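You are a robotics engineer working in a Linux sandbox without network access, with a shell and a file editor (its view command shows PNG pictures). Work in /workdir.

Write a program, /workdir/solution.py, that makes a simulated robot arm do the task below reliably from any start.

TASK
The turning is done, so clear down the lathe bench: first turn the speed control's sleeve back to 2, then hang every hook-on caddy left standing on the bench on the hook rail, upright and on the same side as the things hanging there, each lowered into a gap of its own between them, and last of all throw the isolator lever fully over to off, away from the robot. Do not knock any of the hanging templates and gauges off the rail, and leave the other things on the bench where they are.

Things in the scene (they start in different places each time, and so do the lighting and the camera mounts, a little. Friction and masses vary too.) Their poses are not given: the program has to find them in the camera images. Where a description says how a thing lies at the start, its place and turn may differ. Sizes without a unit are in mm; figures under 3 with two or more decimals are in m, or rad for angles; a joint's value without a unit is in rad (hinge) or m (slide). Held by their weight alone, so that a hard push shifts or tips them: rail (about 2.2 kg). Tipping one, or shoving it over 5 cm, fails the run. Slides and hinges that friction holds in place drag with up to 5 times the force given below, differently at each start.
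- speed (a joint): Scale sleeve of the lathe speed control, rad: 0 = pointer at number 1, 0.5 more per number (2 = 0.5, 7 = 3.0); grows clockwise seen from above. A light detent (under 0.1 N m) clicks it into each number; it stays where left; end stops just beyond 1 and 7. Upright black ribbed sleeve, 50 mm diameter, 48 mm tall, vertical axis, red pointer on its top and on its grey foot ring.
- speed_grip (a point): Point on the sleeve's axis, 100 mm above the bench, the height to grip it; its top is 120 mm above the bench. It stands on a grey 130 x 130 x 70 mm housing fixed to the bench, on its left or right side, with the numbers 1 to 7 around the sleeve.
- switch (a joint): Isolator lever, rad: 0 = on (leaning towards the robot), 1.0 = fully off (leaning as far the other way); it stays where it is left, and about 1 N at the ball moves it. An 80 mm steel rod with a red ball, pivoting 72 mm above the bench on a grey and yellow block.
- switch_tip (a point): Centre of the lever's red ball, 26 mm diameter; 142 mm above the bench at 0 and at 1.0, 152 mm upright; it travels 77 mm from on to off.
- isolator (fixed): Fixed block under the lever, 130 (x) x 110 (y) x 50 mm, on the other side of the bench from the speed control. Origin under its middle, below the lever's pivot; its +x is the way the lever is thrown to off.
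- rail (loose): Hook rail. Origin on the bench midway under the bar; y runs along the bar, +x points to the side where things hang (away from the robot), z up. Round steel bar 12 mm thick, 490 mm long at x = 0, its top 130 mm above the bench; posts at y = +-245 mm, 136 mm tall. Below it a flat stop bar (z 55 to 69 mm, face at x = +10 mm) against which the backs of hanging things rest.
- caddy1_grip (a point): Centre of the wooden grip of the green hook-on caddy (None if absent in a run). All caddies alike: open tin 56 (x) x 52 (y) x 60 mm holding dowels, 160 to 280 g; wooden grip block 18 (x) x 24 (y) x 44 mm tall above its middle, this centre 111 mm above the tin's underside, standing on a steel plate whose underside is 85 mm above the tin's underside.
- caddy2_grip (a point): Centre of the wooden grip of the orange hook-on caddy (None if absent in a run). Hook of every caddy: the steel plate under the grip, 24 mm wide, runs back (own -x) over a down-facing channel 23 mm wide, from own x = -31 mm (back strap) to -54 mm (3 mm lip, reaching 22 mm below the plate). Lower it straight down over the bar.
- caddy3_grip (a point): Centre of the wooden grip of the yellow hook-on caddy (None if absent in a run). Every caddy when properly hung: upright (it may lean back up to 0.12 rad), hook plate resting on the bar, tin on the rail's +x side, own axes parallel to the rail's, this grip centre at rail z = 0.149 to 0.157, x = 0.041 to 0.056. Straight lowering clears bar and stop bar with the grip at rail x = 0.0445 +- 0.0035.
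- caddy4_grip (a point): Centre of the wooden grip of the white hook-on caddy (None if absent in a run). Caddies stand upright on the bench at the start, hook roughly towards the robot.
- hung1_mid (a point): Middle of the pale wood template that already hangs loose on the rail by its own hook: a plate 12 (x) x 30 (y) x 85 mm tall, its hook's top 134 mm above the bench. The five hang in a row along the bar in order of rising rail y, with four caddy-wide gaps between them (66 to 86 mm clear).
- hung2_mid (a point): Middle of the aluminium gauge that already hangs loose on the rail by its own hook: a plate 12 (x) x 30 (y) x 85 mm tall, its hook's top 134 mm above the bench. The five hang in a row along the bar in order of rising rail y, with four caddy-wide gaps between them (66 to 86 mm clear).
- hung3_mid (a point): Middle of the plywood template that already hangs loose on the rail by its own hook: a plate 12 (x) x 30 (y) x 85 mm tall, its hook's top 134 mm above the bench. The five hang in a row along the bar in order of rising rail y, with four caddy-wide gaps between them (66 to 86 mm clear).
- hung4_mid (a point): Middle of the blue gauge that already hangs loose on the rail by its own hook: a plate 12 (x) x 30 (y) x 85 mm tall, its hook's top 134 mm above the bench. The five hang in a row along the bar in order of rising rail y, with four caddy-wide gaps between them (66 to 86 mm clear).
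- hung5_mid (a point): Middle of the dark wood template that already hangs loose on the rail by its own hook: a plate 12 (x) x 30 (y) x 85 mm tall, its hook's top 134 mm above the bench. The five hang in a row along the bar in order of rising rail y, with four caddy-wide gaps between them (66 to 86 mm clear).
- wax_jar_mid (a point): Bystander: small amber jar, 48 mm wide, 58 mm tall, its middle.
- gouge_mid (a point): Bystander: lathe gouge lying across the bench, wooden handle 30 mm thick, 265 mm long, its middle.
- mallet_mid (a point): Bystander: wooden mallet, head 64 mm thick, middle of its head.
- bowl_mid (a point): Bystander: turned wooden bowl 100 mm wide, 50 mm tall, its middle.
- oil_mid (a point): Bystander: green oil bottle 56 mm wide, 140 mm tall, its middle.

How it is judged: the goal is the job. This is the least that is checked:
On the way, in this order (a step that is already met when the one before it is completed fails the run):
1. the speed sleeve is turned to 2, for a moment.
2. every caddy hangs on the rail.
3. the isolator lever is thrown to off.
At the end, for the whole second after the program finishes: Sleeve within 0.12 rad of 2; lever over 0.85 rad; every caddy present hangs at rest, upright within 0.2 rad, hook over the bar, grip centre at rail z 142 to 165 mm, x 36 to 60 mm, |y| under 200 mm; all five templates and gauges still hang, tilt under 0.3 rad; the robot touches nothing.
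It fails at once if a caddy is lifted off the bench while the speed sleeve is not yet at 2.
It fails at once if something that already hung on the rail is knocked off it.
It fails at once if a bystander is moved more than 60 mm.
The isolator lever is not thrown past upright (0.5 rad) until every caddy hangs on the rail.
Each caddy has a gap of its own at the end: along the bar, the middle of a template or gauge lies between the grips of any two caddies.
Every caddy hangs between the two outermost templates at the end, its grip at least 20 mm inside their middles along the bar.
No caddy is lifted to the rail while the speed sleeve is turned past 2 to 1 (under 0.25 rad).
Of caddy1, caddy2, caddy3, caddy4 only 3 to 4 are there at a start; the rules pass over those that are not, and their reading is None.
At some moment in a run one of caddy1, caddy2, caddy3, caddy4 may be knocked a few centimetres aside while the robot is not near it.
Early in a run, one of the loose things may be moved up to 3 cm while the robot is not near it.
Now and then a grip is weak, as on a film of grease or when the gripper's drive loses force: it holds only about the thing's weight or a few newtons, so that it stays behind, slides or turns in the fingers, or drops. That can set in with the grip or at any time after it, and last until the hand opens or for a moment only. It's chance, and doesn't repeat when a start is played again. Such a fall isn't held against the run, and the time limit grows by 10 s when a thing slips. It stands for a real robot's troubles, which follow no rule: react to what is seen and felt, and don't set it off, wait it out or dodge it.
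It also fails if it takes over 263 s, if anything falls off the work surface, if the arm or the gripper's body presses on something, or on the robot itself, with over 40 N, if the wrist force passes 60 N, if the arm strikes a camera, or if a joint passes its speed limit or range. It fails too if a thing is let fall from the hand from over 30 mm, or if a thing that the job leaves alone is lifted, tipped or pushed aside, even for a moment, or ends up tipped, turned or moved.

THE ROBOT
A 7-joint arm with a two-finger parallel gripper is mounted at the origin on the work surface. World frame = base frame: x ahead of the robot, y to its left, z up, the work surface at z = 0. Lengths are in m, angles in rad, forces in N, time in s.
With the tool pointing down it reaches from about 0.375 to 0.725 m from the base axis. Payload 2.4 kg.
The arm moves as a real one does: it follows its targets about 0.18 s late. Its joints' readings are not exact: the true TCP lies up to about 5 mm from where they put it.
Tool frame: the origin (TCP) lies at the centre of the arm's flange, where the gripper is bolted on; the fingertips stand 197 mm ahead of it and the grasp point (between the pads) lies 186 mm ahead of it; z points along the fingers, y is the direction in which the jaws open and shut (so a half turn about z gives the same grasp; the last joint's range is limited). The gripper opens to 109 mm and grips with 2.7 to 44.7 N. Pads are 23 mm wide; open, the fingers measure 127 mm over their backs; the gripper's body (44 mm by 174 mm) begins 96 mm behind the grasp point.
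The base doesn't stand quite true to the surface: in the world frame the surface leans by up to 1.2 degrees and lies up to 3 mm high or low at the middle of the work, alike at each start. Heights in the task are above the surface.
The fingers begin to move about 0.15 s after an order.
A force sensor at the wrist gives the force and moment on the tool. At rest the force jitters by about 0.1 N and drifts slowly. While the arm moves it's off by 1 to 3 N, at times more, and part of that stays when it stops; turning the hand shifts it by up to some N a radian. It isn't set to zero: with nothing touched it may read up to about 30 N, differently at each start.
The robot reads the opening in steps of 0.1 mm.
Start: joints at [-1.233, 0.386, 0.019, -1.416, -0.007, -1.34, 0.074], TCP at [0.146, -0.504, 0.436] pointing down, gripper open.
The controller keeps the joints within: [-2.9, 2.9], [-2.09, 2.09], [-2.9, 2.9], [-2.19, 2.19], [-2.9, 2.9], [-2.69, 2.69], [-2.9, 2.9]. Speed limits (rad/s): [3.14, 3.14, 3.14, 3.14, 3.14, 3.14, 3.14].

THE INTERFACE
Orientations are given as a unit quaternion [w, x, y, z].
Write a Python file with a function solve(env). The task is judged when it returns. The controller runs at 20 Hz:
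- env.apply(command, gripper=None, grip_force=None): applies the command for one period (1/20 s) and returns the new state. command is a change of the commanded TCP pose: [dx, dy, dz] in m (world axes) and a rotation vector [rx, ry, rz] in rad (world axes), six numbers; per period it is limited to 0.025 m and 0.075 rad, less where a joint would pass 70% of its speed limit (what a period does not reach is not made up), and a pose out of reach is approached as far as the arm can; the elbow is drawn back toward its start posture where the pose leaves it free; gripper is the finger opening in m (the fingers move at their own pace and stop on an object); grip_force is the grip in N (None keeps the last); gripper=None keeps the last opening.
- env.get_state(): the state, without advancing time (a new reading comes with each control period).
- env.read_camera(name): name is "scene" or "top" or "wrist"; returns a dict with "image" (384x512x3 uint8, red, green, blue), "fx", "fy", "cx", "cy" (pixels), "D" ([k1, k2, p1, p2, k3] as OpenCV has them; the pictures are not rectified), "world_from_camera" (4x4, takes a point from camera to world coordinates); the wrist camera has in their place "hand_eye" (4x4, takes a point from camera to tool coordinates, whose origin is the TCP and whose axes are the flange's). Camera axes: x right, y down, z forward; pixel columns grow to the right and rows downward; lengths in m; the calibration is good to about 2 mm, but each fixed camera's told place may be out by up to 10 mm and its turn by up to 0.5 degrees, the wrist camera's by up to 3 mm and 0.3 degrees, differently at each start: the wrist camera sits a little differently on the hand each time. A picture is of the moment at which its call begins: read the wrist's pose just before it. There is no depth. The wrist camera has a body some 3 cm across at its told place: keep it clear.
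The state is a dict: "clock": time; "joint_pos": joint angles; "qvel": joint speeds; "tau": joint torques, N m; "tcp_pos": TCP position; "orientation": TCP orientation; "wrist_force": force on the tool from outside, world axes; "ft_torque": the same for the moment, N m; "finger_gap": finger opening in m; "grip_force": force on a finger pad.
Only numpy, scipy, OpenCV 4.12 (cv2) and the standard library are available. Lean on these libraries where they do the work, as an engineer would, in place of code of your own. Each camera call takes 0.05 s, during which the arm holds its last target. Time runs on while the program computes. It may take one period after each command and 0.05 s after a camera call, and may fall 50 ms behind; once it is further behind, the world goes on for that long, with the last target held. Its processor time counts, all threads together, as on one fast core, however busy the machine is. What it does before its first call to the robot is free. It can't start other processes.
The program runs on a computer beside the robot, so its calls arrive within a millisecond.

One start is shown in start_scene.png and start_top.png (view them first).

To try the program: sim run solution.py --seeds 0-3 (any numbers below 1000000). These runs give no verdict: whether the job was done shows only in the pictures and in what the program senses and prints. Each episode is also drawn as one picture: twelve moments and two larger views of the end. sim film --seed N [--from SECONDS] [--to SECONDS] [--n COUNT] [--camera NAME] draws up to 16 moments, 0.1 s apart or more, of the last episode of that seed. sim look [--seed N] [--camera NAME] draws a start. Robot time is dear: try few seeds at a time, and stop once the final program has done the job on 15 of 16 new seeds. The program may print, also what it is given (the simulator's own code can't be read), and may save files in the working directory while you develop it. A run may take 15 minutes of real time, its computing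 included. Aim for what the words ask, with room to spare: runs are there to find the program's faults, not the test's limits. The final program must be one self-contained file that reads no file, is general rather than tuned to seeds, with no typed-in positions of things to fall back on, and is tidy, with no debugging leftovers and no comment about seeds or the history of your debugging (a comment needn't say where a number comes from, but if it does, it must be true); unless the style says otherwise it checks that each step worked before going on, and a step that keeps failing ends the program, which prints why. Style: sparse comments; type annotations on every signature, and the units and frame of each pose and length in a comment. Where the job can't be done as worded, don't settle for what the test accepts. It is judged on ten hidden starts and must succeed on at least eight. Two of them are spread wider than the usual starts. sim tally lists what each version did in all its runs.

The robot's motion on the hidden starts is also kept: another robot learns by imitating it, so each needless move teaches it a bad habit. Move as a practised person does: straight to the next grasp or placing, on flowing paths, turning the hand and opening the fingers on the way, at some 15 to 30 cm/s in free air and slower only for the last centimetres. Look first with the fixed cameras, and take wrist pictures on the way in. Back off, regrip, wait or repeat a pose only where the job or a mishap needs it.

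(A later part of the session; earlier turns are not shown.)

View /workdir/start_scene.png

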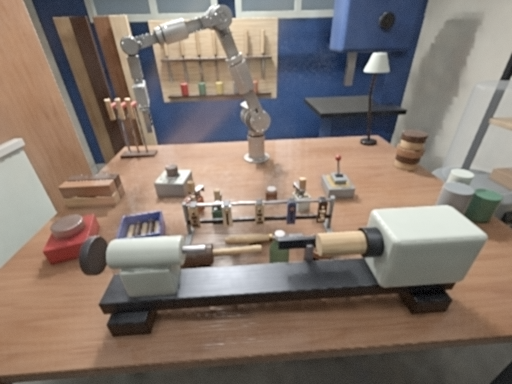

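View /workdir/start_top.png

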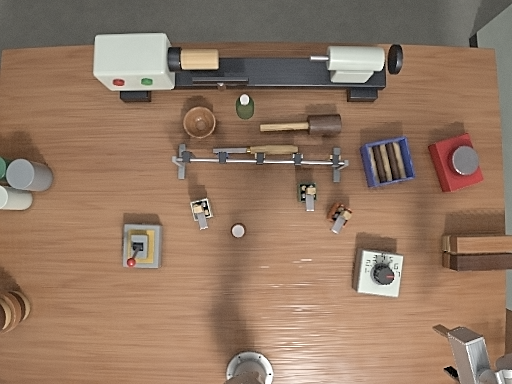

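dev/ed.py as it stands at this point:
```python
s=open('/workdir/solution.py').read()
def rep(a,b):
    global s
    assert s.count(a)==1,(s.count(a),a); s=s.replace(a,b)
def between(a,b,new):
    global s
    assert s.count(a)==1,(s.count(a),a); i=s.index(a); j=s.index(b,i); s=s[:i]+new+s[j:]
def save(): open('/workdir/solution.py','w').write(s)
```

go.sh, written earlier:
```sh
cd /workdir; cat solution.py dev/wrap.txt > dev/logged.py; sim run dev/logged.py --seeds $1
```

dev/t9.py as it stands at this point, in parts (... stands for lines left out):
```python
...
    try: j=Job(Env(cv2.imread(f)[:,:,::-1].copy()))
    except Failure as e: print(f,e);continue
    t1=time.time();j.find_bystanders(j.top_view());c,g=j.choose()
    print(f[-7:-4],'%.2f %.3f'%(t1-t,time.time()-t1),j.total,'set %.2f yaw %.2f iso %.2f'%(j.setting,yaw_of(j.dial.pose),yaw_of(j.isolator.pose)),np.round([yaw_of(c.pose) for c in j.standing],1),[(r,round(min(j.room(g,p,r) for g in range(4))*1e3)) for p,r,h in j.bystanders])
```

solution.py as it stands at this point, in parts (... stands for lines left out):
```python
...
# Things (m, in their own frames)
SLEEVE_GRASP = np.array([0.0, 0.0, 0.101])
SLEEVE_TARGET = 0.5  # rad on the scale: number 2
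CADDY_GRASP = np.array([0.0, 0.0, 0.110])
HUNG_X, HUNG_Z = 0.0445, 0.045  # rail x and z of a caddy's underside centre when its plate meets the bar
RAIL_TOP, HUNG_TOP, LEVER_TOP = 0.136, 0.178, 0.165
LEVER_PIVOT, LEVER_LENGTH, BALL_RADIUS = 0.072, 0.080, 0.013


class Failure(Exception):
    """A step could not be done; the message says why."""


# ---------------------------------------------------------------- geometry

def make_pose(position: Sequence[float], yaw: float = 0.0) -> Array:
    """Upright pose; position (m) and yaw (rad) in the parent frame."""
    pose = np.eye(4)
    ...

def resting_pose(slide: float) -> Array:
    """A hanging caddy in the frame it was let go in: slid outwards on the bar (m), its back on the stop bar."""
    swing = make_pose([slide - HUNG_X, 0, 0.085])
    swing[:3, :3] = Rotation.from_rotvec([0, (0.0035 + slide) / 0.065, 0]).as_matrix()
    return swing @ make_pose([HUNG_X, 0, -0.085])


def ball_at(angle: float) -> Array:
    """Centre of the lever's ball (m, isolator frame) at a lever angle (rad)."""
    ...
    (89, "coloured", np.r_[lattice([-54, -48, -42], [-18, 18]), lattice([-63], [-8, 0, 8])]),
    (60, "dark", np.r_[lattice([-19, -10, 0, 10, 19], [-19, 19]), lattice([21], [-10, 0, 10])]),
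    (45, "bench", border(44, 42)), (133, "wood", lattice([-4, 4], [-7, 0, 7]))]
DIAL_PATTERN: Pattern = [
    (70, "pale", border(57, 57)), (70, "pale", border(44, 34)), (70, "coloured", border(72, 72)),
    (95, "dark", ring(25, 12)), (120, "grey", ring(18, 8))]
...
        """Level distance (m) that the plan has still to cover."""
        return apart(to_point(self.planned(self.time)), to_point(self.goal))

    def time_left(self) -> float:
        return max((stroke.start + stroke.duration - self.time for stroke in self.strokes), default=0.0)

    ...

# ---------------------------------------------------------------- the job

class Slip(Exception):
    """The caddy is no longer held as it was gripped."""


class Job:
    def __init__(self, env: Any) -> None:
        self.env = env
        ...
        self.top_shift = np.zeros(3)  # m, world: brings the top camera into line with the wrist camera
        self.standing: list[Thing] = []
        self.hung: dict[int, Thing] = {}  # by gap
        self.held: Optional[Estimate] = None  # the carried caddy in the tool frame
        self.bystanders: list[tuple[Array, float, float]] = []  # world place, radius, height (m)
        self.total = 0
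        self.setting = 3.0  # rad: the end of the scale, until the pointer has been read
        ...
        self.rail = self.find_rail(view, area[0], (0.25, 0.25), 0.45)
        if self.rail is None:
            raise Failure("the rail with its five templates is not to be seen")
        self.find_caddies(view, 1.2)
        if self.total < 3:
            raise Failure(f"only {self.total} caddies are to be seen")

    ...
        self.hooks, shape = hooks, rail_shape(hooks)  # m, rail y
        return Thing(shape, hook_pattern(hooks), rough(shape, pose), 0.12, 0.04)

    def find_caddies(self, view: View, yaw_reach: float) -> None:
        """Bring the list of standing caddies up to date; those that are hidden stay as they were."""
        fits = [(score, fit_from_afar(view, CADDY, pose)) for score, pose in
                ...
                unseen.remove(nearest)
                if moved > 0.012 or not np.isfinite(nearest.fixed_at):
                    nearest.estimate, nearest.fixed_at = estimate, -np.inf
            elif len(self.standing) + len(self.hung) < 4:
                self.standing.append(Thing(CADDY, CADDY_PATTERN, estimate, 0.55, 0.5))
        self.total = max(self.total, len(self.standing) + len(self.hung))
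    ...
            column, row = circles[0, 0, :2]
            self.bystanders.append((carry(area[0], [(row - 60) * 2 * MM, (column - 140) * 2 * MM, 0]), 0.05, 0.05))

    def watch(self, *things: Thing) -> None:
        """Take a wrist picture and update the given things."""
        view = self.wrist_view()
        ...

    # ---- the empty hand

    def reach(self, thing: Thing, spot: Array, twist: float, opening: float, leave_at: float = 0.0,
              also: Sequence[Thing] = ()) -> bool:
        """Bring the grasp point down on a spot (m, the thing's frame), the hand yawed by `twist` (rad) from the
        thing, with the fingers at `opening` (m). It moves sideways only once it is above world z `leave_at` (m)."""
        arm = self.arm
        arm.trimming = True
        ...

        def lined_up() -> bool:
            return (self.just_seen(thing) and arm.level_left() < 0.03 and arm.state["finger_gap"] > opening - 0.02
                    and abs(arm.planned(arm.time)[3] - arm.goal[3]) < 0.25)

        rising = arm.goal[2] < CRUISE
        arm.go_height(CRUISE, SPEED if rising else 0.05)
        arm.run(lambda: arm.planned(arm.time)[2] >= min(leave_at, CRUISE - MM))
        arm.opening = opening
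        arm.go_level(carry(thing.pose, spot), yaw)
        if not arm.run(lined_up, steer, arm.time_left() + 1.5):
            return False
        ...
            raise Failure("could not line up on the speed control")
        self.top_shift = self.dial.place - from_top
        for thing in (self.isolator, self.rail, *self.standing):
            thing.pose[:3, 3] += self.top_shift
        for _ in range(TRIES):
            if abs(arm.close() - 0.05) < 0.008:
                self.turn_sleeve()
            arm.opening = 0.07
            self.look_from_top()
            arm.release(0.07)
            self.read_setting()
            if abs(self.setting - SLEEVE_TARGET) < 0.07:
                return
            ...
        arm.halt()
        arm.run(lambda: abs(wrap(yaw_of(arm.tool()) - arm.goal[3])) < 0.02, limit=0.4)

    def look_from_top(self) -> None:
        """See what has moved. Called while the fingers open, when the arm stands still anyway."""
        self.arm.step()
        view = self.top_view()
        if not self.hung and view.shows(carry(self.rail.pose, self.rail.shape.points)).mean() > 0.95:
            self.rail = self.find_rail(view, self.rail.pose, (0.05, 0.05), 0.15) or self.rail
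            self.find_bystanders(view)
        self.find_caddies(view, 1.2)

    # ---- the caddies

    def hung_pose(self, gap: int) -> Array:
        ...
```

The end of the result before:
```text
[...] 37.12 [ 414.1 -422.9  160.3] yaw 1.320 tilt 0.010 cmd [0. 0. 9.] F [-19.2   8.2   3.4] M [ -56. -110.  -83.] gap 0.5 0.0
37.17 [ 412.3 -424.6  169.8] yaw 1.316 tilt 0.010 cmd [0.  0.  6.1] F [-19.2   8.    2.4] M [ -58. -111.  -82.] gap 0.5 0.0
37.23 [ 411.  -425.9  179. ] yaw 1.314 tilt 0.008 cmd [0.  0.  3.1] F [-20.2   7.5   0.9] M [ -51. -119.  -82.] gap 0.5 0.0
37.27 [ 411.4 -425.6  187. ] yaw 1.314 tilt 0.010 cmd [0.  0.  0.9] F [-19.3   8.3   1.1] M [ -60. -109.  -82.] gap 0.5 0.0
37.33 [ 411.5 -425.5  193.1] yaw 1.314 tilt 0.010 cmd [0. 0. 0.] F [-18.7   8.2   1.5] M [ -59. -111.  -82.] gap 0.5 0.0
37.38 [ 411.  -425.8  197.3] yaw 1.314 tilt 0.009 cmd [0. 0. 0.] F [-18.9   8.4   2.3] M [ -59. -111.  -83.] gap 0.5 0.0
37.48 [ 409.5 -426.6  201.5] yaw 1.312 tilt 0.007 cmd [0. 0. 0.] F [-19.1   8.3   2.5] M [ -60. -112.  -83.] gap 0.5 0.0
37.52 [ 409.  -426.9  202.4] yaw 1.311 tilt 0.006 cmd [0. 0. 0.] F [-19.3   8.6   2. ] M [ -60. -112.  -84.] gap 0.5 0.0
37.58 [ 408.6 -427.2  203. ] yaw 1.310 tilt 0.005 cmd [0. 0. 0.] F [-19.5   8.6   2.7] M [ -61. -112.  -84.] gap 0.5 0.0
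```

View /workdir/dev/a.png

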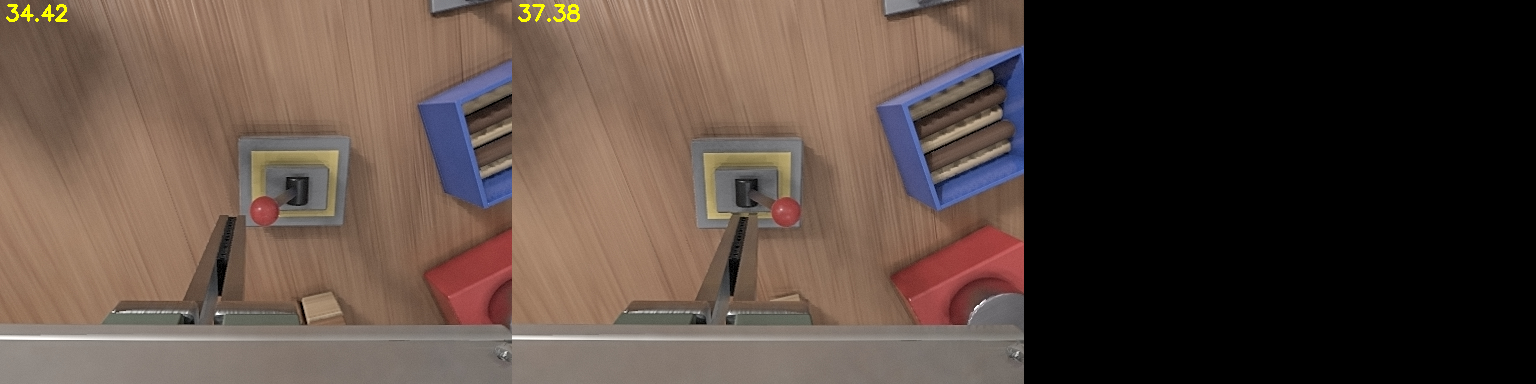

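```bash
cd /workdir/dev; python3 - <<'E'
from ed import *
import ed
i=ed.s.index("    # ---- the caddies")
ed.s=ed.s[:i]+'''    # ---- the caddies

    def hung_pose(self, gap: int) -> Array:
        """Where a caddy belongs in a gap: in the middle, or as far off it as is safe if a bystander is close."""
        low, high = (self.hooks + self.rail.estimate.slides)[gap:gap + 2]
        slack = max(0.0, (high - low) / 2 - 0.015 - TIN[1] - 0.006)
        poses = [self.rail.pose @ make_pose([HUNG_X, (low + high) / 2 + share * slack, HUNG_Z]) for share in (0, -1, 1)]
        return min(poses, key=lambda pose: round(self.crowding(pose, 0.005), 3))

    def crowding(self, pose: Array, wanted: float) -> float:
        """By how much (m) the bystanders come closer than `wanted` (m) to the tin of a caddy at a pose."""
        return sum(max(0.0, wanted - clearance(pose, place, radius)) for place, radius, _ in self.bystanders)

    def choose(self) -> tuple[Thing, int]:
        """The next caddy and its gap: the start of the shortest round that keeps clear of other things."""
        poses = {gap: self.hung_pose(gap) for gap in range(len(self.hooks) - 1) if gap not in self.hung}
        crowding = {gap: self.crowding(pose, 0.015) for gap, pose in poses.items()}
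        in_way = {(caddy, gap): clearance(pose, caddy.place, 0.065) < 0
                  for caddy in self.standing for gap, pose in poses.items()}
        start = to_point(self.arm.goal)

        def cost(plan: tuple[Sequence[Thing], Sequence[int]]) -> float:
            total, here = 0.0, start
            for index, (caddy, gap) in enumerate(zip(*plan)):
                total += apart(here, caddy.place) + 100 * crowding[gap]
                here = poses[gap][:3, 3]
                total += 1.5 * apart(caddy.place, here) + 10 * sum(in_way[later, gap] for later in plan[0][index + 1:])
            return total + apart(here, self.isolator.place)

        order, gaps = min(((order, gaps) for order in permutations(self.standing)
                           for gaps in permutations(poses, len(order))), key=cost)
        return order[0], gaps[0]

    def hang_all(self) -> None:
        mishaps = 0
        while len(self.hung) < self.total:
            if not self.standing:
                raise Failure("a caddy has fallen over or stands where it cannot be picked up")
            caddy, gap = self.choose()
            try:
                self.pick(caddy)
                self.lift_and_carry(caddy, gap)
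                self.hook_on(caddy, gap)
                mishaps = 0
            except Mishap as trouble:
                print(f"At {self.arm.state['clock']:.1f} s {trouble}: recovering.")
                self.recover(caddy, gap)
                mishaps += 1
                if mishaps >= TRIES:
                    raise Failure(f"{mishaps} tries at a caddy failed, the last because {trouble}") from None

    def pick(self, caddy: Thing) -> None:
        arm = self.arm
        twist = self.grasp_twist(caddy.pose, arm.goal[3])
        if not self.reach(caddy, CADDY_GRASP, twist, CADDY_OPENING, [self.rail]):
            raise Mishap("a caddy was not where it had been")
        if abs(arm.close() - 0.018) > 0.004:
            raise Mishap("the fingers missed the grip")
        grip = carry(np.linalg.inv(arm.tool()) @ caddy.pose, CADDY_GRASP) * [1, 0, 1]  # the jaws centre it
        self.held = make_pose(grip, twist) @ np.diag([1.0, -1.0, -1.0, 1.0]) @ make_pose(-CADDY_GRASP)

    def follow_held(self) -> None:
        """Take a wrist picture and update the rail and how the caddy sits in the hand."""
        view, tool = self.wrist_view(), self.arm.tool()
        jaws = np.outer(tool[:3, 1], tool[:3, 1])  # the caddy can only slide across the jaws' axis and turn about it
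        covariance = block_diag(0.0007 ** 2 * jaws + 0.003 ** 2 * (np.eye(3) - jaws),
                                0.006 ** 2 * np.eye(3) + 0.03 ** 2 * jaws)
        fits = [fit(view, CADDY, Estimate(tool @ self.held, covariance))]
        if fits[0].support < 0.65:
            fits += [fit(view, CADDY, Estimate(tool @ make_pose([0, 0, sag]) @ self.held, covariance))
                     for sag in (0.007, 0.014, 0.021, 0.028)]
        found = max(fits, key=lambda estimate: estimate.support)
        self.sup = found.support  # DBG
        if found.support > 0.5:
            self.held = np.linalg.inv(tool) @ found.pose
        view.blockers += [(CADDY, tool @ self.held)] + [(CADDY, caddy.pose) for caddy in self.hung.values()]
        self.rail.follow(view, self.arm.state["clock"])

    def sag(self) -> float:
        """How far (m) the caddy has slid down in the fingers."""
        return float(carry(self.held, CADDY_GRASP)[2] - GRASP_POINT[2])

    def check_held(self) -> None:
        if self.arm.state["finger_gap"] < 0.012:
            raise Mishap("the caddy left the fingers")
        if abs(self.held[2, 1]) > 0.09:
            raise Mishap("the caddy turned in the fingers")

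    def hand_over(self, gap: int) -> tuple[Array, float]:
        """World grasp point (m) and hand yaw (rad) that put the held caddy's plate on the bar in a gap."""
        yaw = yaw_of(self.rail.pose) + np.copysign(np.pi / 2, self.held[1, 0])
        offset = Rotation.from_euler("xz", [np.pi, yaw]).apply(carry(self.held, HOOK_SEAT) - GRASP_POINT)
        return carry(self.hung_pose(gap), HOOK_SEAT) - offset, yaw

    def clearing_heights(self, across: Stroke, caddy: Thing, times: Array) -> Array:
        """World z (m) that the grasp point must keep above at the given times (s) of a level stroke."""
        discs = [(carry(self.rail.pose, [0.005, y, 0]), 0.02, RAIL_TOP) for y in np.arange(-0.24, 0.25, 0.02)]
        discs += [(other.place, 0.02, HUNG_TOP) for other in self.hung.values()]
        discs += [(other.place, 0.06, 0.133) for other in self.standing if other is not caddy]
        discs += [(carry(self.isolator.pose, ball_at(0.0)), 0.02, LEVER_TOP), (self.isolator.place, 0.085, 0.09),
                  (self.dial.place, 0.03, 0.12), (self.dial.place, 0.095, 0.07), *self.bystanders]
        places, radii, tops = (np.array(column) for column in zip(*discs))
        body = carry(self.held, [[0, 0, 0], [-0.04, 0, 0]]) * [1, -1, 0]  # middles of tin and hook, seen from above
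        heights = []
        for time in times:
            polar = self.arm.goal + across.progress(across.start + time) * across.change
            centres = carry(make_pose(to_point(polar), polar[3]), body)
            room = np.linalg.norm(centres[:, None, :2] - places[:, :2], axis=2) - radii - [[0.046], [0.03]]
            heights.append(tops[(room < 0).any(0)].max(initial=0.07))
        return np.array(heights) + self.rail.place[2] + HEADROOM + CADDY_GRASP[2]

    def lift_and_carry(self, caddy: Thing, gap: int) -> None:
        """Raise the caddy and swing it over its gap, rounding the corner as far as the things about allow."""
        arm = self.arm
        point, yaw = self.hand_over(gap)
        across = arm.stroke_to(np.r_[point[:2], arm.goal[2]], yaw)
        times = np.arange(0.15, across.duration + PERIOD, PERIOD)
        needed = self.clearing_heights(across, caddy, times)
        start, calm = arm.goal[2], arm.force()[2]
        self.carry_height = max(needed.max(), self.rail.place[2] + RAIL_TOP + HEADROOM + CADDY_GRASP[2])
        lift = arm.go_height(self.carry_height, 0.22)
        delay = next(delay for delay in np.arange(0, lift.duration + 2 * PERIOD, PERIOD) if all(
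            start + lift.change[2] * lift.progress(lift.start + delay + time) > z - 3 * MM
            for time, z in zip(times, needed)))

        def lifted() -> bool:
            self.check_held()
            if self.sag() > 7 * MM or arm.state["grip_force"] < 0.5 * GRIP_FORCE:
                raise Mishap("the grip on the caddy gave way")
            if arm.force()[2] - calm > 16.0:
                raise Mishap("the caddy caught on something")
            return arm.time >= lift.start + delay

        def steer() -> None:
            self.follow_held()
            arm.go_level(*self.hand_over(gap))
            arm.go_height(self.carry_height + max(0.0, self.sag()))

        def over_gap() -> bool:
            self.check_held()
            return arm.state["clock"] - self.rail.fixed_at < 2.0 and arm.level_left() < 4 * MM and arm.yaw_left() < 0.05

        arm.run(lifted, self.follow_held)
        arm.add(replace(across, start=arm.time))
        if not arm.run(over_gap, steer, across.duration + 2.0):
            raise Mishap("the rail was not where it had been")

    def lower(self, gap: int) -> bool:
        """Lower the caddy until its plate rests on the bar; False if it meets something sooner."""
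        arm = self.arm
        forces = deque([arm.force()[2]], 11)  # N, along the fingers
        errs = []  # DBG

        def height() -> float:
            return arm.point()[2] - self.hand_over(gap)[0][2]

        def steer() -> None:
            self.follow_held()
            point, yaw = self.hand_over(gap)
            arm.go_level(point, yaw)
            arm.go_height(point[2] + 8 * MM)

        def pressed() -> bool:
            self.check_held()
            errs.append(np.r_[(arm.point() - self.hand_over(gap)[0]) @ self.rail.pose[:3, :3]] / MM)  # DBG
            forces.append(arm.force()[2])
            return np.median(forces) - forces[-1] > (2.5 if height() < 10 * MM else 5.0)  # noisier at speed

        arm.go_height(self.hand_over(gap)[0][2] + 8 * MM, 0.14)
        arm.run(lambda: pressed() or arm.planned(arm.time)[2] < arm.goal[2] + 8 * MM, steer, 3.0)
        arm.trimming = False
        if not pressed():
            arm.go_height(arm.goal[2] - 17 * MM, 0.022)
            arm.run(lambda: pressed() or height() < -6 * MM, limit=1.5)
        print("DBG touch %.1f" % (height() / MM), round(np.median(forces) - forces[-1], 1), "y", [round(f([0] + [e[1] for e in errs if e[2] < 85]), 1) for f in (np.min, np.max)], "x", [round(f([0] + [e[0] for e in errs if e[2] < 28]), 1) for f in (np.min, np.max)], "held", np.round(self.held[:3, 3] / MM, 1), round(self.sup, 2), "rail", np.round(self.rail.place / MM), round(self.rail.estimate.support, 2), "yaw %.1f r %.3f" % (arm.goal[3], arm.goal[0]), end=" ")
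        arm.halt()
        arm.goal[2] = arm.point()[2]
        return height() < 11 * MM

    def hook_on(self, caddy: Thing, gap: int) -> None:
        arm = self.arm
        if not self.lower(gap):
            print("The caddy met something on the way down: raising it to line up again.")
            arm.trimming = True
            arm.go_height(arm.goal[2] + 0.025)
            arm.run(lambda: not arm.strokes, self.follow_held)
            if not self.lower(gap):
                raise Mishap("the caddy would not go down on the bar")
        caddy.estimate, self.held = rough(CADDY, arm.tool() @ self.held), None
        self.release_and_look(CADDY_OPENING)
        arm.go_height(CRUISE)
        arm.run(lambda: arm.planned(arm.time)[2] > CRUISE - 0.025)
        if not arm.run(lambda: self.hangs(caddy, gap), limit=0.6):
            raise Mishap("the caddy did not stay on the bar")
        self.standing.remove(caddy)
        self.hung[gap] = caddy

    def hangs(self, caddy: Thing, gap: int, shifts: Sequence[float] = (0.0,)) -> bool:
        """Whether a wrist picture shows a caddy hanging properly, near its last pose or shifted along the bar (m)."""
        view = self.wrist_view()
        starts = [caddy.pose @ make_pose([0, shift, 0]) @ resting_pose(slide * MM)
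                  for shift in shifts for slide in range(-3, 6, 2)]
        found = max((fit(view, CADDY, Estimate(start, spread(0.003, 0.003, 0.03, 0.03))) for start in starts),
                    key=lambda estimate: estimate.support)
        local = np.linalg.inv(self.hung_pose(gap)) @ found.pose
        x, y, z = carry(local, [0, 0, 0.111]) + [HUNG_X, 0, HUNG_Z]  # the grip in rail x and z, y from its place
        print("DBG hung %.1f: x %.1f y %.1f z %.1f tilt %.3f sup %.2f" % (self.arm.state["clock"], x / MM, y / MM, z / MM, tilt_of(local), found.support))
        return found.support > 0.5 and 0.036 < x < 0.060 and abs(y) < 0.03 and 0.142 < z < 0.165 and tilt_of(local) < 0.19

    def recover(self, caddy: Thing, gap: int) -> None:
        """After a mishap: put down what is still held, and find out where the caddy now is."""
        arm = self.arm
        arm.halt()
        arm.trimming = True
        if self.held is not None and arm.state["finger_gap"] > 0.012:
            self.put_back(caddy)
        self.held = None
        arm.release(CADDY_OPENING)
        if apart(arm.point(), self.hung_pose(gap)[:3, 3]) < 0.025:
            if self.inspect_gap(caddy, gap):
                self.standing.remove(caddy)
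                self.hung[gap] = caddy
                return
        elif arm.run(lambda: caddy.fixed_at >= arm.state["clock"], lambda: self.watch(caddy), 0.5):
            return
        self.standing.remove(caddy)
        self.look_again()

    def put_back(self, caddy: Thing) -> None:
        """Stand the held caddy on the bench where it came from."""
        arm = self.arm
        if apart(to_point(arm.goal), caddy.place) > 0.02:
            arm.go_height(self.carry_height + self.sag())
            arm.run(lambda: not arm.strokes)
            arm.go_level(caddy.place, wrap(yaw_of(caddy.pose) + np.copysign(np.pi / 2, self.held[1, 0])))
            arm.run(lambda: arm.level_left() < 4 * MM)

        def steer() -> None:
            self.follow_held()
            arm.go_height(caddy.place[2] + CADDY_GRASP[2] + self.sag() + 2 * MM, 0.2)

        arm.go_height(caddy.place[2] + CADDY_GRASP[2] + self.sag() + 2 * MM, 0.2)
        arm.run(lambda: (arm.near_goal(4 * MM) and arm.time_left() < 0.25) or arm.state["finger_gap"] < 0.012,
                steer, 2.5)
        arm.halt()

    def move_empty(self, point: Array, yaw: float) -> None:
        """Take the empty hand up and over a world point (m) with a hand yaw (rad)."""
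        arm = self.arm
        arm.go_height(max(CRUISE, arm.goal[2]))
        arm.run(lambda: arm.planned(arm.time)[2] > CRUISE - 0.015)
        arm.go_level(point, yaw)
        arm.run(lambda: arm.near_goal(0.01))

    def inspect_gap(self, caddy: Thing, gap: int) -> bool:
        """Look from close by whether a caddy hangs in a gap."""
        caddy.estimate = rough(CADDY, self.hung_pose(gap))
        self.move_empty(caddy.place, yaw_of(caddy.pose) + self.grasp_twist(caddy.pose, self.arm.goal[3]))
        return self.arm.run(lambda: self.hangs(caddy, gap, np.arange(-15, 16, 5) * MM), limit=0.5)

    def look_again(self) -> None:
        """Swing the arm out of the top camera's way and look for the rail and for caddies at any yaw."""
        arm = self.arm
        for aside in np.array([-0.9, 0.9]) * np.copysign(1.0, arm.goal[1]):
            self.move_empty(to_point(np.array([0.42, aside, 0])), arm.goal[3] + aside - arm.goal[1])
            view = self.top_view()
            self.update_rail(view)
            self.find_caddies(view, np.pi, self.total)
            if len(self.standing) + len(self.hung) == self.total:
                return

    def all_still_hang(self) -> bool:
        """Check the hung caddies with the top camera, and any doubtful one from close by."""
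        view, fine = self.top_view(), True
        for gap, caddy in list(self.hung.items()):
            rest = caddy.pose @ resting_pose(3 * MM)
            if gap in self.inspected or view.shows(carry(rest, CADDY.points)).mean() < 0.95:
                continue
            print("DBG top", gap, round(search(view, HUNG_PATTERN, rest, (0.012, 0.012), [0.0])[0][0], 2))
            if search(view, HUNG_PATTERN, rest, (0.012, 0.012), [0.0])[0][0] < 0.2:
                fine = False
                if self.inspect_gap(caddy, gap):
                    self.inspected.add(gap)
                else:
                    print("A caddy has come off the rail.")
                    del self.hung[gap]
                    self.look_again()
                break
        return fine

    # ---- the isolator

    def reach_lever(self, angle: float) -> None:
        """Bring the closed fingers down behind the ball of the lever at an angle (rad)."""
        twist = self.grasp_twist(self.isolator.pose, self.arm.goal[3])
        if not self.reach(self.isolator, ball_at(angle) + BEHIND_BALL - [0.01, 0, 0.009], twist, 0.0):
            raise Failure("could not line up on the isolator lever")

    def push_lever(self) -> float:
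        """Push the ball over with the back of the fingers and rise clear; the lever's angle (rad) then."""
        arm, frame = self.arm, self.isolator.pose
        end, calm = ball_at(1.0) + BEHIND_BALL, arm.force()
        arm.trimming = False
        push = arm.go_level(carry(frame, end - [0.008, 0, 0]), arm.goal[3], 0.11)
        # The fingers rise and sink with the ball, which would otherwise wedge under their friction.
        arm.add(Stroke(np.array([0, 0, 0.016, 0]), push.start + 0.1, 0.45 * push.duration, 0.15 * push.duration))
        arm.add(Stroke(np.array([0, 0, -0.006, 0]), push.start + 0.7 * push.duration, 0.4, 0.2))
        arm.run(lambda: arm.level_left() < 6 * MM)
        arm.go_level(carry(frame, end + [0.004, 0, 0]), arm.goal[3], 0.03)
        arm.run(lambda: np.linalg.norm(arm.force() - calm) > 15.0
                or carry(np.linalg.inv(frame), arm.point())[0] > end[0] - 0.5 * MM, limit=1.0)
        print("DBG lever", np.round(carry(np.linalg.inv(frame), arm.point()) / MM, 1), np.round(arm.force() - calm, 1), end=" ")
        arm.halt()
        arm.go_level(carry(frame, end - [0.012, 0, 0]), arm.goal[3])
        arm.wait(0.15)
        arm.go_height(CRUISE)
        arm.run(lambda: arm.point()[2] > CRUISE - 0.01, limit=2.0)
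        angle = read_lever(self.wrist_view(), frame)
        print("DBG angle", angle)
        if angle is None:
            raise Failure("the lever's ball is not to be seen")
        return angle

    def run(self) -> None:
        self.set_speed()
        for _ in range(TRIES):
            self.hang_all()
            self.reach_lever(0.0)
            if self.all_still_hang():
                break
        else:
            raise Failure("the caddies do not stay on the rail")
        for _ in range(TRIES):
            angle = self.push_lever()
            if angle > 0.92:
                return
            print(f"The lever stands at {angle:.2f} rad: pushing it again.")
            self.reach_lever(angle)
        raise Failure("the isolator lever will not go over to off")


def solve(env: Any) -> None:
    try:
        job = Job(env)
        job.run()
        print(f"Done: speed at 2, {len(job.hung)} caddies hung, isolator off.")
    except Failure as failure:
        print(f"Stopped: {failure}.")
'''
rep('''class Slip(Exception):
    """The caddy is no longer held as it was gripped."""


''','')
rep('''the message says why."""
''','''the message says why."""


class Mishap(Exception):
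    """Something went wrong with a caddy that another try may put right."""
''')
rep("CADDY_GRASP = np.array([0.0, 0.0, 0.110])\n","CADDY_GRASP = np.array([0.0, 0.0, 0.110])\nCADDY_OPENING = 0.048\nTIN = np.array([0.028, 0.026])  # half sizes\n")
rep("RAIL_TOP, HUNG_TOP, LEVER_TOP = 0.136, 0.178, 0.165\n","HOOK_SEAT = np.array([-HUNG_X, 0.0, 0.085])  # where a caddy's plate meets the bar\nRAIL_TOP, HUNG_TOP, LEVER_TOP = 0.136, 0.178, 0.165\nHEADROOM = 0.014  # under a carried caddy\n")
rep("0.072, 0.080, 0.013\n","0.072, 0.080, 0.013\nBEHIND_BALL = np.array([-BALL_RADIUS - 0.009, 0.0, 0.0])  # the grasp point from the ball that the fingers touch\n")
rep('''    swing = make_pose([slide - HUNG_X, 0, 0.085])''','''    swing = make_pose(HOOK_SEAT + [slide, 0, 0])''')
rep('''make_pose([HUNG_X, 0, -0.085])

''','''make_pose(-HOOK_SEAT)


def clearance(caddy: Array, place: Array, radius: float) -> float:
    """Level room (m) between the tin of a caddy at a pose and a disc at a world place (m)."""
    return float(np.linalg.norm(np.maximum(np.abs(carry(np.linalg.inv(caddy), place)[:2]) - TIN, 0)) - radius)

''')
rep("DIAL_PATTERN: Pattern = [","HUNG_PATTERN: Pattern = [group for group in CADDY_PATTERN if group[1] in (\"steel\", \"dark\", \"wood\")]\nDIAL_PATTERN: Pattern = [")
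rep('''    def time_left(self)''','''    def yaw_left(self) -> float:
        return abs(self.planned(self.time)[3] - self.goal[3])

    def time_left(self)''')
rep('''        self.held: Optional[Estimate] = None  # the carried caddy in the tool frame
''','''        self.inspected: set[int] = set()  # gaps that were checked again from close by
        self.held: Optional[Array] = None  # pose of the carried caddy in the tool frame
        self.carry_height = CRUISE  # m, world z of the grasp point with a caddy
''')
rep("self.find_caddies(view, 1.2)\n        if self.total","self.find_caddies(view, 1.2, 4)\n        if self.total")
rep("def find_caddies(self, view: View, yaw_reach: float) -> None:","def find_caddies(self, view: View, yaw_reach: float, most: int) -> None:")
rep("len(self.hung) < 4:","len(self.hung) < most:")
between("    def look_from_top","    # ---- the caddies","")
rep('''    def watch(self, *things''','''    def update_rail(self, view: View) -> None:
        """See whether the rail or the bystanders have moved, if the top camera has a clear view of the rail."""
        if view.shows(carry(self.rail.pose, self.rail.shape.points)).mean() > 0.95:
            self.rail = self.find_rail(view, self.rail.pose, (0.05, 0.05), 0.15) or self.rail
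            self.find_bystanders(view)

    def release_and_look(self, opening: float) -> None:
        """Open the fingers to an opening (m), using the time they take to see what has moved on the bench."""
        self.arm.opening = opening
        self.arm.step()
        view = self.top_view()
        if not np.isfinite(self.rail.fixed_at):
            self.update_rail(view)
        self.find_caddies(view, 1.2, self.total if np.isfinite(self.rail.fixed_at) else 4)
        self.arm.release(opening)

    def watch(self, *things''')
rep('''            arm.opening = 0.07
            self.look_from_top()
            arm.release(0.07)
''','''            self.release_and_look(0.07)
''')
rep('''opening: float, leave_at: float = 0.0,
              also: Sequence[Thing] = ()) -> bool:''','''opening: float, also: Sequence[Thing] = ()) -> bool:''')
rep('''with the fingers at `opening` (m). It moves sideways only once it is above world z `leave_at` (m)."""''','''with the fingers at `opening` (m), watching it and `also` other things; False if it is not found."""''')
rep('''                    and abs(arm.planned(arm.time)[3] - arm.goal[3]) < 0.25)''','''                    and arm.yaw_left() < 0.25)''')
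between("        rising = arm.goal[2] < CRUISE","        arm.opening = opening\n        arm.go_level",'''        if apart(to_point(arm.goal), carry(thing.pose, spot)) > 0.008 or not self.just_seen(thing):
            leave_at = min(arm.point()[2] + 0.05, CRUISE - 0.015)  # the fingertips are then above what they held
            arm.go_height(CRUISE, SPEED if arm.goal[2] < CRUISE else 0.05)
            arm.run(lambda: arm.planned(arm.time)[2] >= leave_at)
''')
rep('''        self.find_caddies(view, 1.2, 4)
''','''        self.find_bystanders(view)
        self.find_caddies(view, 1.2, 4)
''')
rep('''            thing.pose[:3, 3] += self.top_shift
''','''            thing.pose[:3, 3] += self.top_shift
        self.bystanders = [(place + self.top_shift, radius, height) for place, radius, height in self.bystanders]
''')
save()
E
sed -i 's/set %.2f yaw/yaw/;s/(j.setting,yaw_of/(yaw_of/;s/round(min(j.room(g,p,r) for g in range(4))\*1e3)/round(min(clearance(j.hung_pose(g),p,r) for g in range(4))*1e3)/;s/np.round(\[yaw_of(c.pose) for c in j.standing\],1),//' t9.py; python3 t9.py | cut -c1-120 | grep -v "\[\]$" | grep -E ", -?[0-9]\)|not|only"; python3 t9.py | wc -l; cd ..; bash dev/go.sh 4,6,7,8 2>&1 | grep -v drawn
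```

```text
108 0.31 0.013 3 yaw 0.08 iso -0.19 [(0.028, 46), (0.05, 3)]
110 0.21 0.015 4 yaw -0.07 iso -0.31 [(0.028, -8), (0.05, 29)]
114 0.22 0.010 3 yaw -0.37 iso -0.31 [(0.028, 87), (0.05, 6)]
117 0.25 0.016 4 yaw 0.33 iso 0.15 [(0.028, -6), (0.05, 55)]
118 0.21 0.017 4 yaw -0.16 iso -0.14 [(0.024, 33), (0.028, 1), (0.05, -7)]
123 0.23 0.009 3 yaw 0.12 iso 0.07 [(0.028, 91), (0.05, 3)]
129 0.26 0.024 4 yaw 0.28 iso 0.28 [(0.028, 52), (0.05, -7)]
132 0.20 0.008 3 yaw 0.03 iso 0.19 [(0.028, -5), (0.05, 11)]
153 0.20 0.016 4 yaw -0.30 iso -0.39 [(0.028, 3), (0.05, 11)]
p_4 0.28 0.017 4 yaw 0.02 iso 0.05 [(0.028, -1), (0.05, 13)]
p_5 0.20 0.016 4 yaw 0.21 iso -0.26 [(0.028, 4), (0.05, 15)]
66
seed 4: ran (36.71 s, 0.36 s of it while the program computed)
  peaks (forces smoothed over 0.04 s; joint_speed as a share of its limit): {'wrist_N': 14.08, 'joint_speed': 0.48}
  printed:
    At 11.4 s the rail was not where it had been: recovering.
    At 18.4 s the rail was not where it had been: recovering.
    At 25.4 s the rail was not where it had been: recovering.
    At 32.4 s the rail was not where it had been: recovering.
    Stopped: 4 tries at a caddy failed, the last because the rail was not where it had been.
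    /workdir/dev/data/run_21486080.pkl clock 35.2
seed 6: ran (36.09 s, 0.49 s of it while the program computed)
  peaks (forces smoothed over 0.04 s; joint_speed as a share of its limit): {'wrist_N': 14.26, 'joint_speed': 0.41}
  printed:
    DBG touch 2.5 4.2 y [-2.3, 0.3] x [-0.8, 0.0] held [ -0.4   0.2 295.8] 0.78 rail [641.   0.  -8.] 0.97 yaw 1.6 r 0.709 DBG hung 11.0: x 50.5 y 1.0 z 153.6 tilt 0.100 sup 0.68
    DBG touch 1.8 5.6 y [-2.3, 0.7] x [-0.9, 0.0] held [ -0.2  -0.1 295.4] 0.82 rail [641.  -1.  -8.] 0.96 yaw 1.6 r 0.689 DBG hung 17.1: x 50.2 y 0.1 z 152.8 tilt 0.094 sup 0.72
    DBG touch 0.6 5.0 y [-2.4, 0.0] x [-0.6, 0.0] held [ -0.2  -0.7 296.8] 0.8 rail [640.  -1.  -8.] 0.83 yaw 1.6 r 0.687 DBG hung 22.5: x 50.0 y 0.1 z 150.9 tilt 0.097 sup 0.78
    DBG touch 0.6 6.1 y [-2.6, 0.0] x [0.0, 0.6] held [  3.   -1.3 297. ] 0.82 rail [640.   0.  -8.] 0.92 yaw 1.6 r 0.700 DBG hung 30.3: x 50.0 y -0.7 z 151.9 tilt 0.096 sup 0.78
    DBG top 0 0.62
    DBG top 1 0.73
    DBG top 2 0.61
    DBG top 3 0.66
    DBG lever [ 16.7  -2.1 143. ] [ 0.5 -3.   1. ] DBG angle 1.0100000000000002
    Done: speed at 2, 4 caddies hung, isolator off.
    /workdir/dev/data/run_21491710.pkl clock 34.6
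seed 7: ran (33.72 s, 0.33 s of it while the program computed)
  peaks (forces smoothed over 0.04 s; joint_speed as a share of its limit): {'wrist_N': 13.27, 'joint_speed': 0.47}
  printed:
    DBG touch -0.6 5.2 y [-2.3, 0.0] x [-3.2, 0.0] held [ -0.5   0.6 296.9] 0.81 rail [653.  -2.  -7.] 0.75 yaw -1.7 r 0.729 DBG hung 14.6: x 50.3 y -0.9 z 146.2 tilt 0.150 sup 0.61
    At 17.1 s the grip on the caddy gave way: recovering.
    DBG touch 1.0 5.9 y [-0.8, 1.0] x [-0.9, 0.0] held [ -1.3  -0.1 295.7] 0.82 rail [653.  -2.  -7.] 0.91 yaw -1.7 r 0.695 DBG hung 21.8: x 50.4 y -1.4 z 151.6 tilt 0.107 sup 0.82
    DBG touch 2.0 5.5 y [0.0, 1.3] x [-0.7, 0.0] held [ -1.3  -0.5 294.6] 0.85 rail [652.  -2.  -6.] 0.94 yaw -1.7 r 0.702 DBG hung 27.6: x 50.2 y -0.1 z 153.0 tilt 0.103 sup 0.81
    DBG top 3 0.6
    DBG top 1 0.7
    DBG top 0 0.6
    DBG lever [ 16.   -0.1 142.1] [1.8 2.6 0.8] DBG angle 1.0100000000000002
    Done: speed at 2, 3 caddies hung, isolator off.
    /workdir/dev/data/run_21493039.pkl clock 32.2
seed 8: ran (39.97 s, 0.47 s of it while the program computed)
  peaks (forces smoothed over 0.04 s; joint_speed as a share of its limit): {'wrist_N': 14.24, 'joint_speed': 0.46}
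  printed:
    At 15.2 s the rail was not where it had been: recovering.
    At 22.0 s the rail was not where it had been: recovering.
    At 28.9 s the rail was not where it had been: recovering.
    At 35.7 s the rail was not where it had been: recovering.
    Stopped: 4 tries at a caddy failed, the last because the rail was not where it had been.
    /workdir/dev/data/run_21528506.pkl clock 38.4
4 run
```

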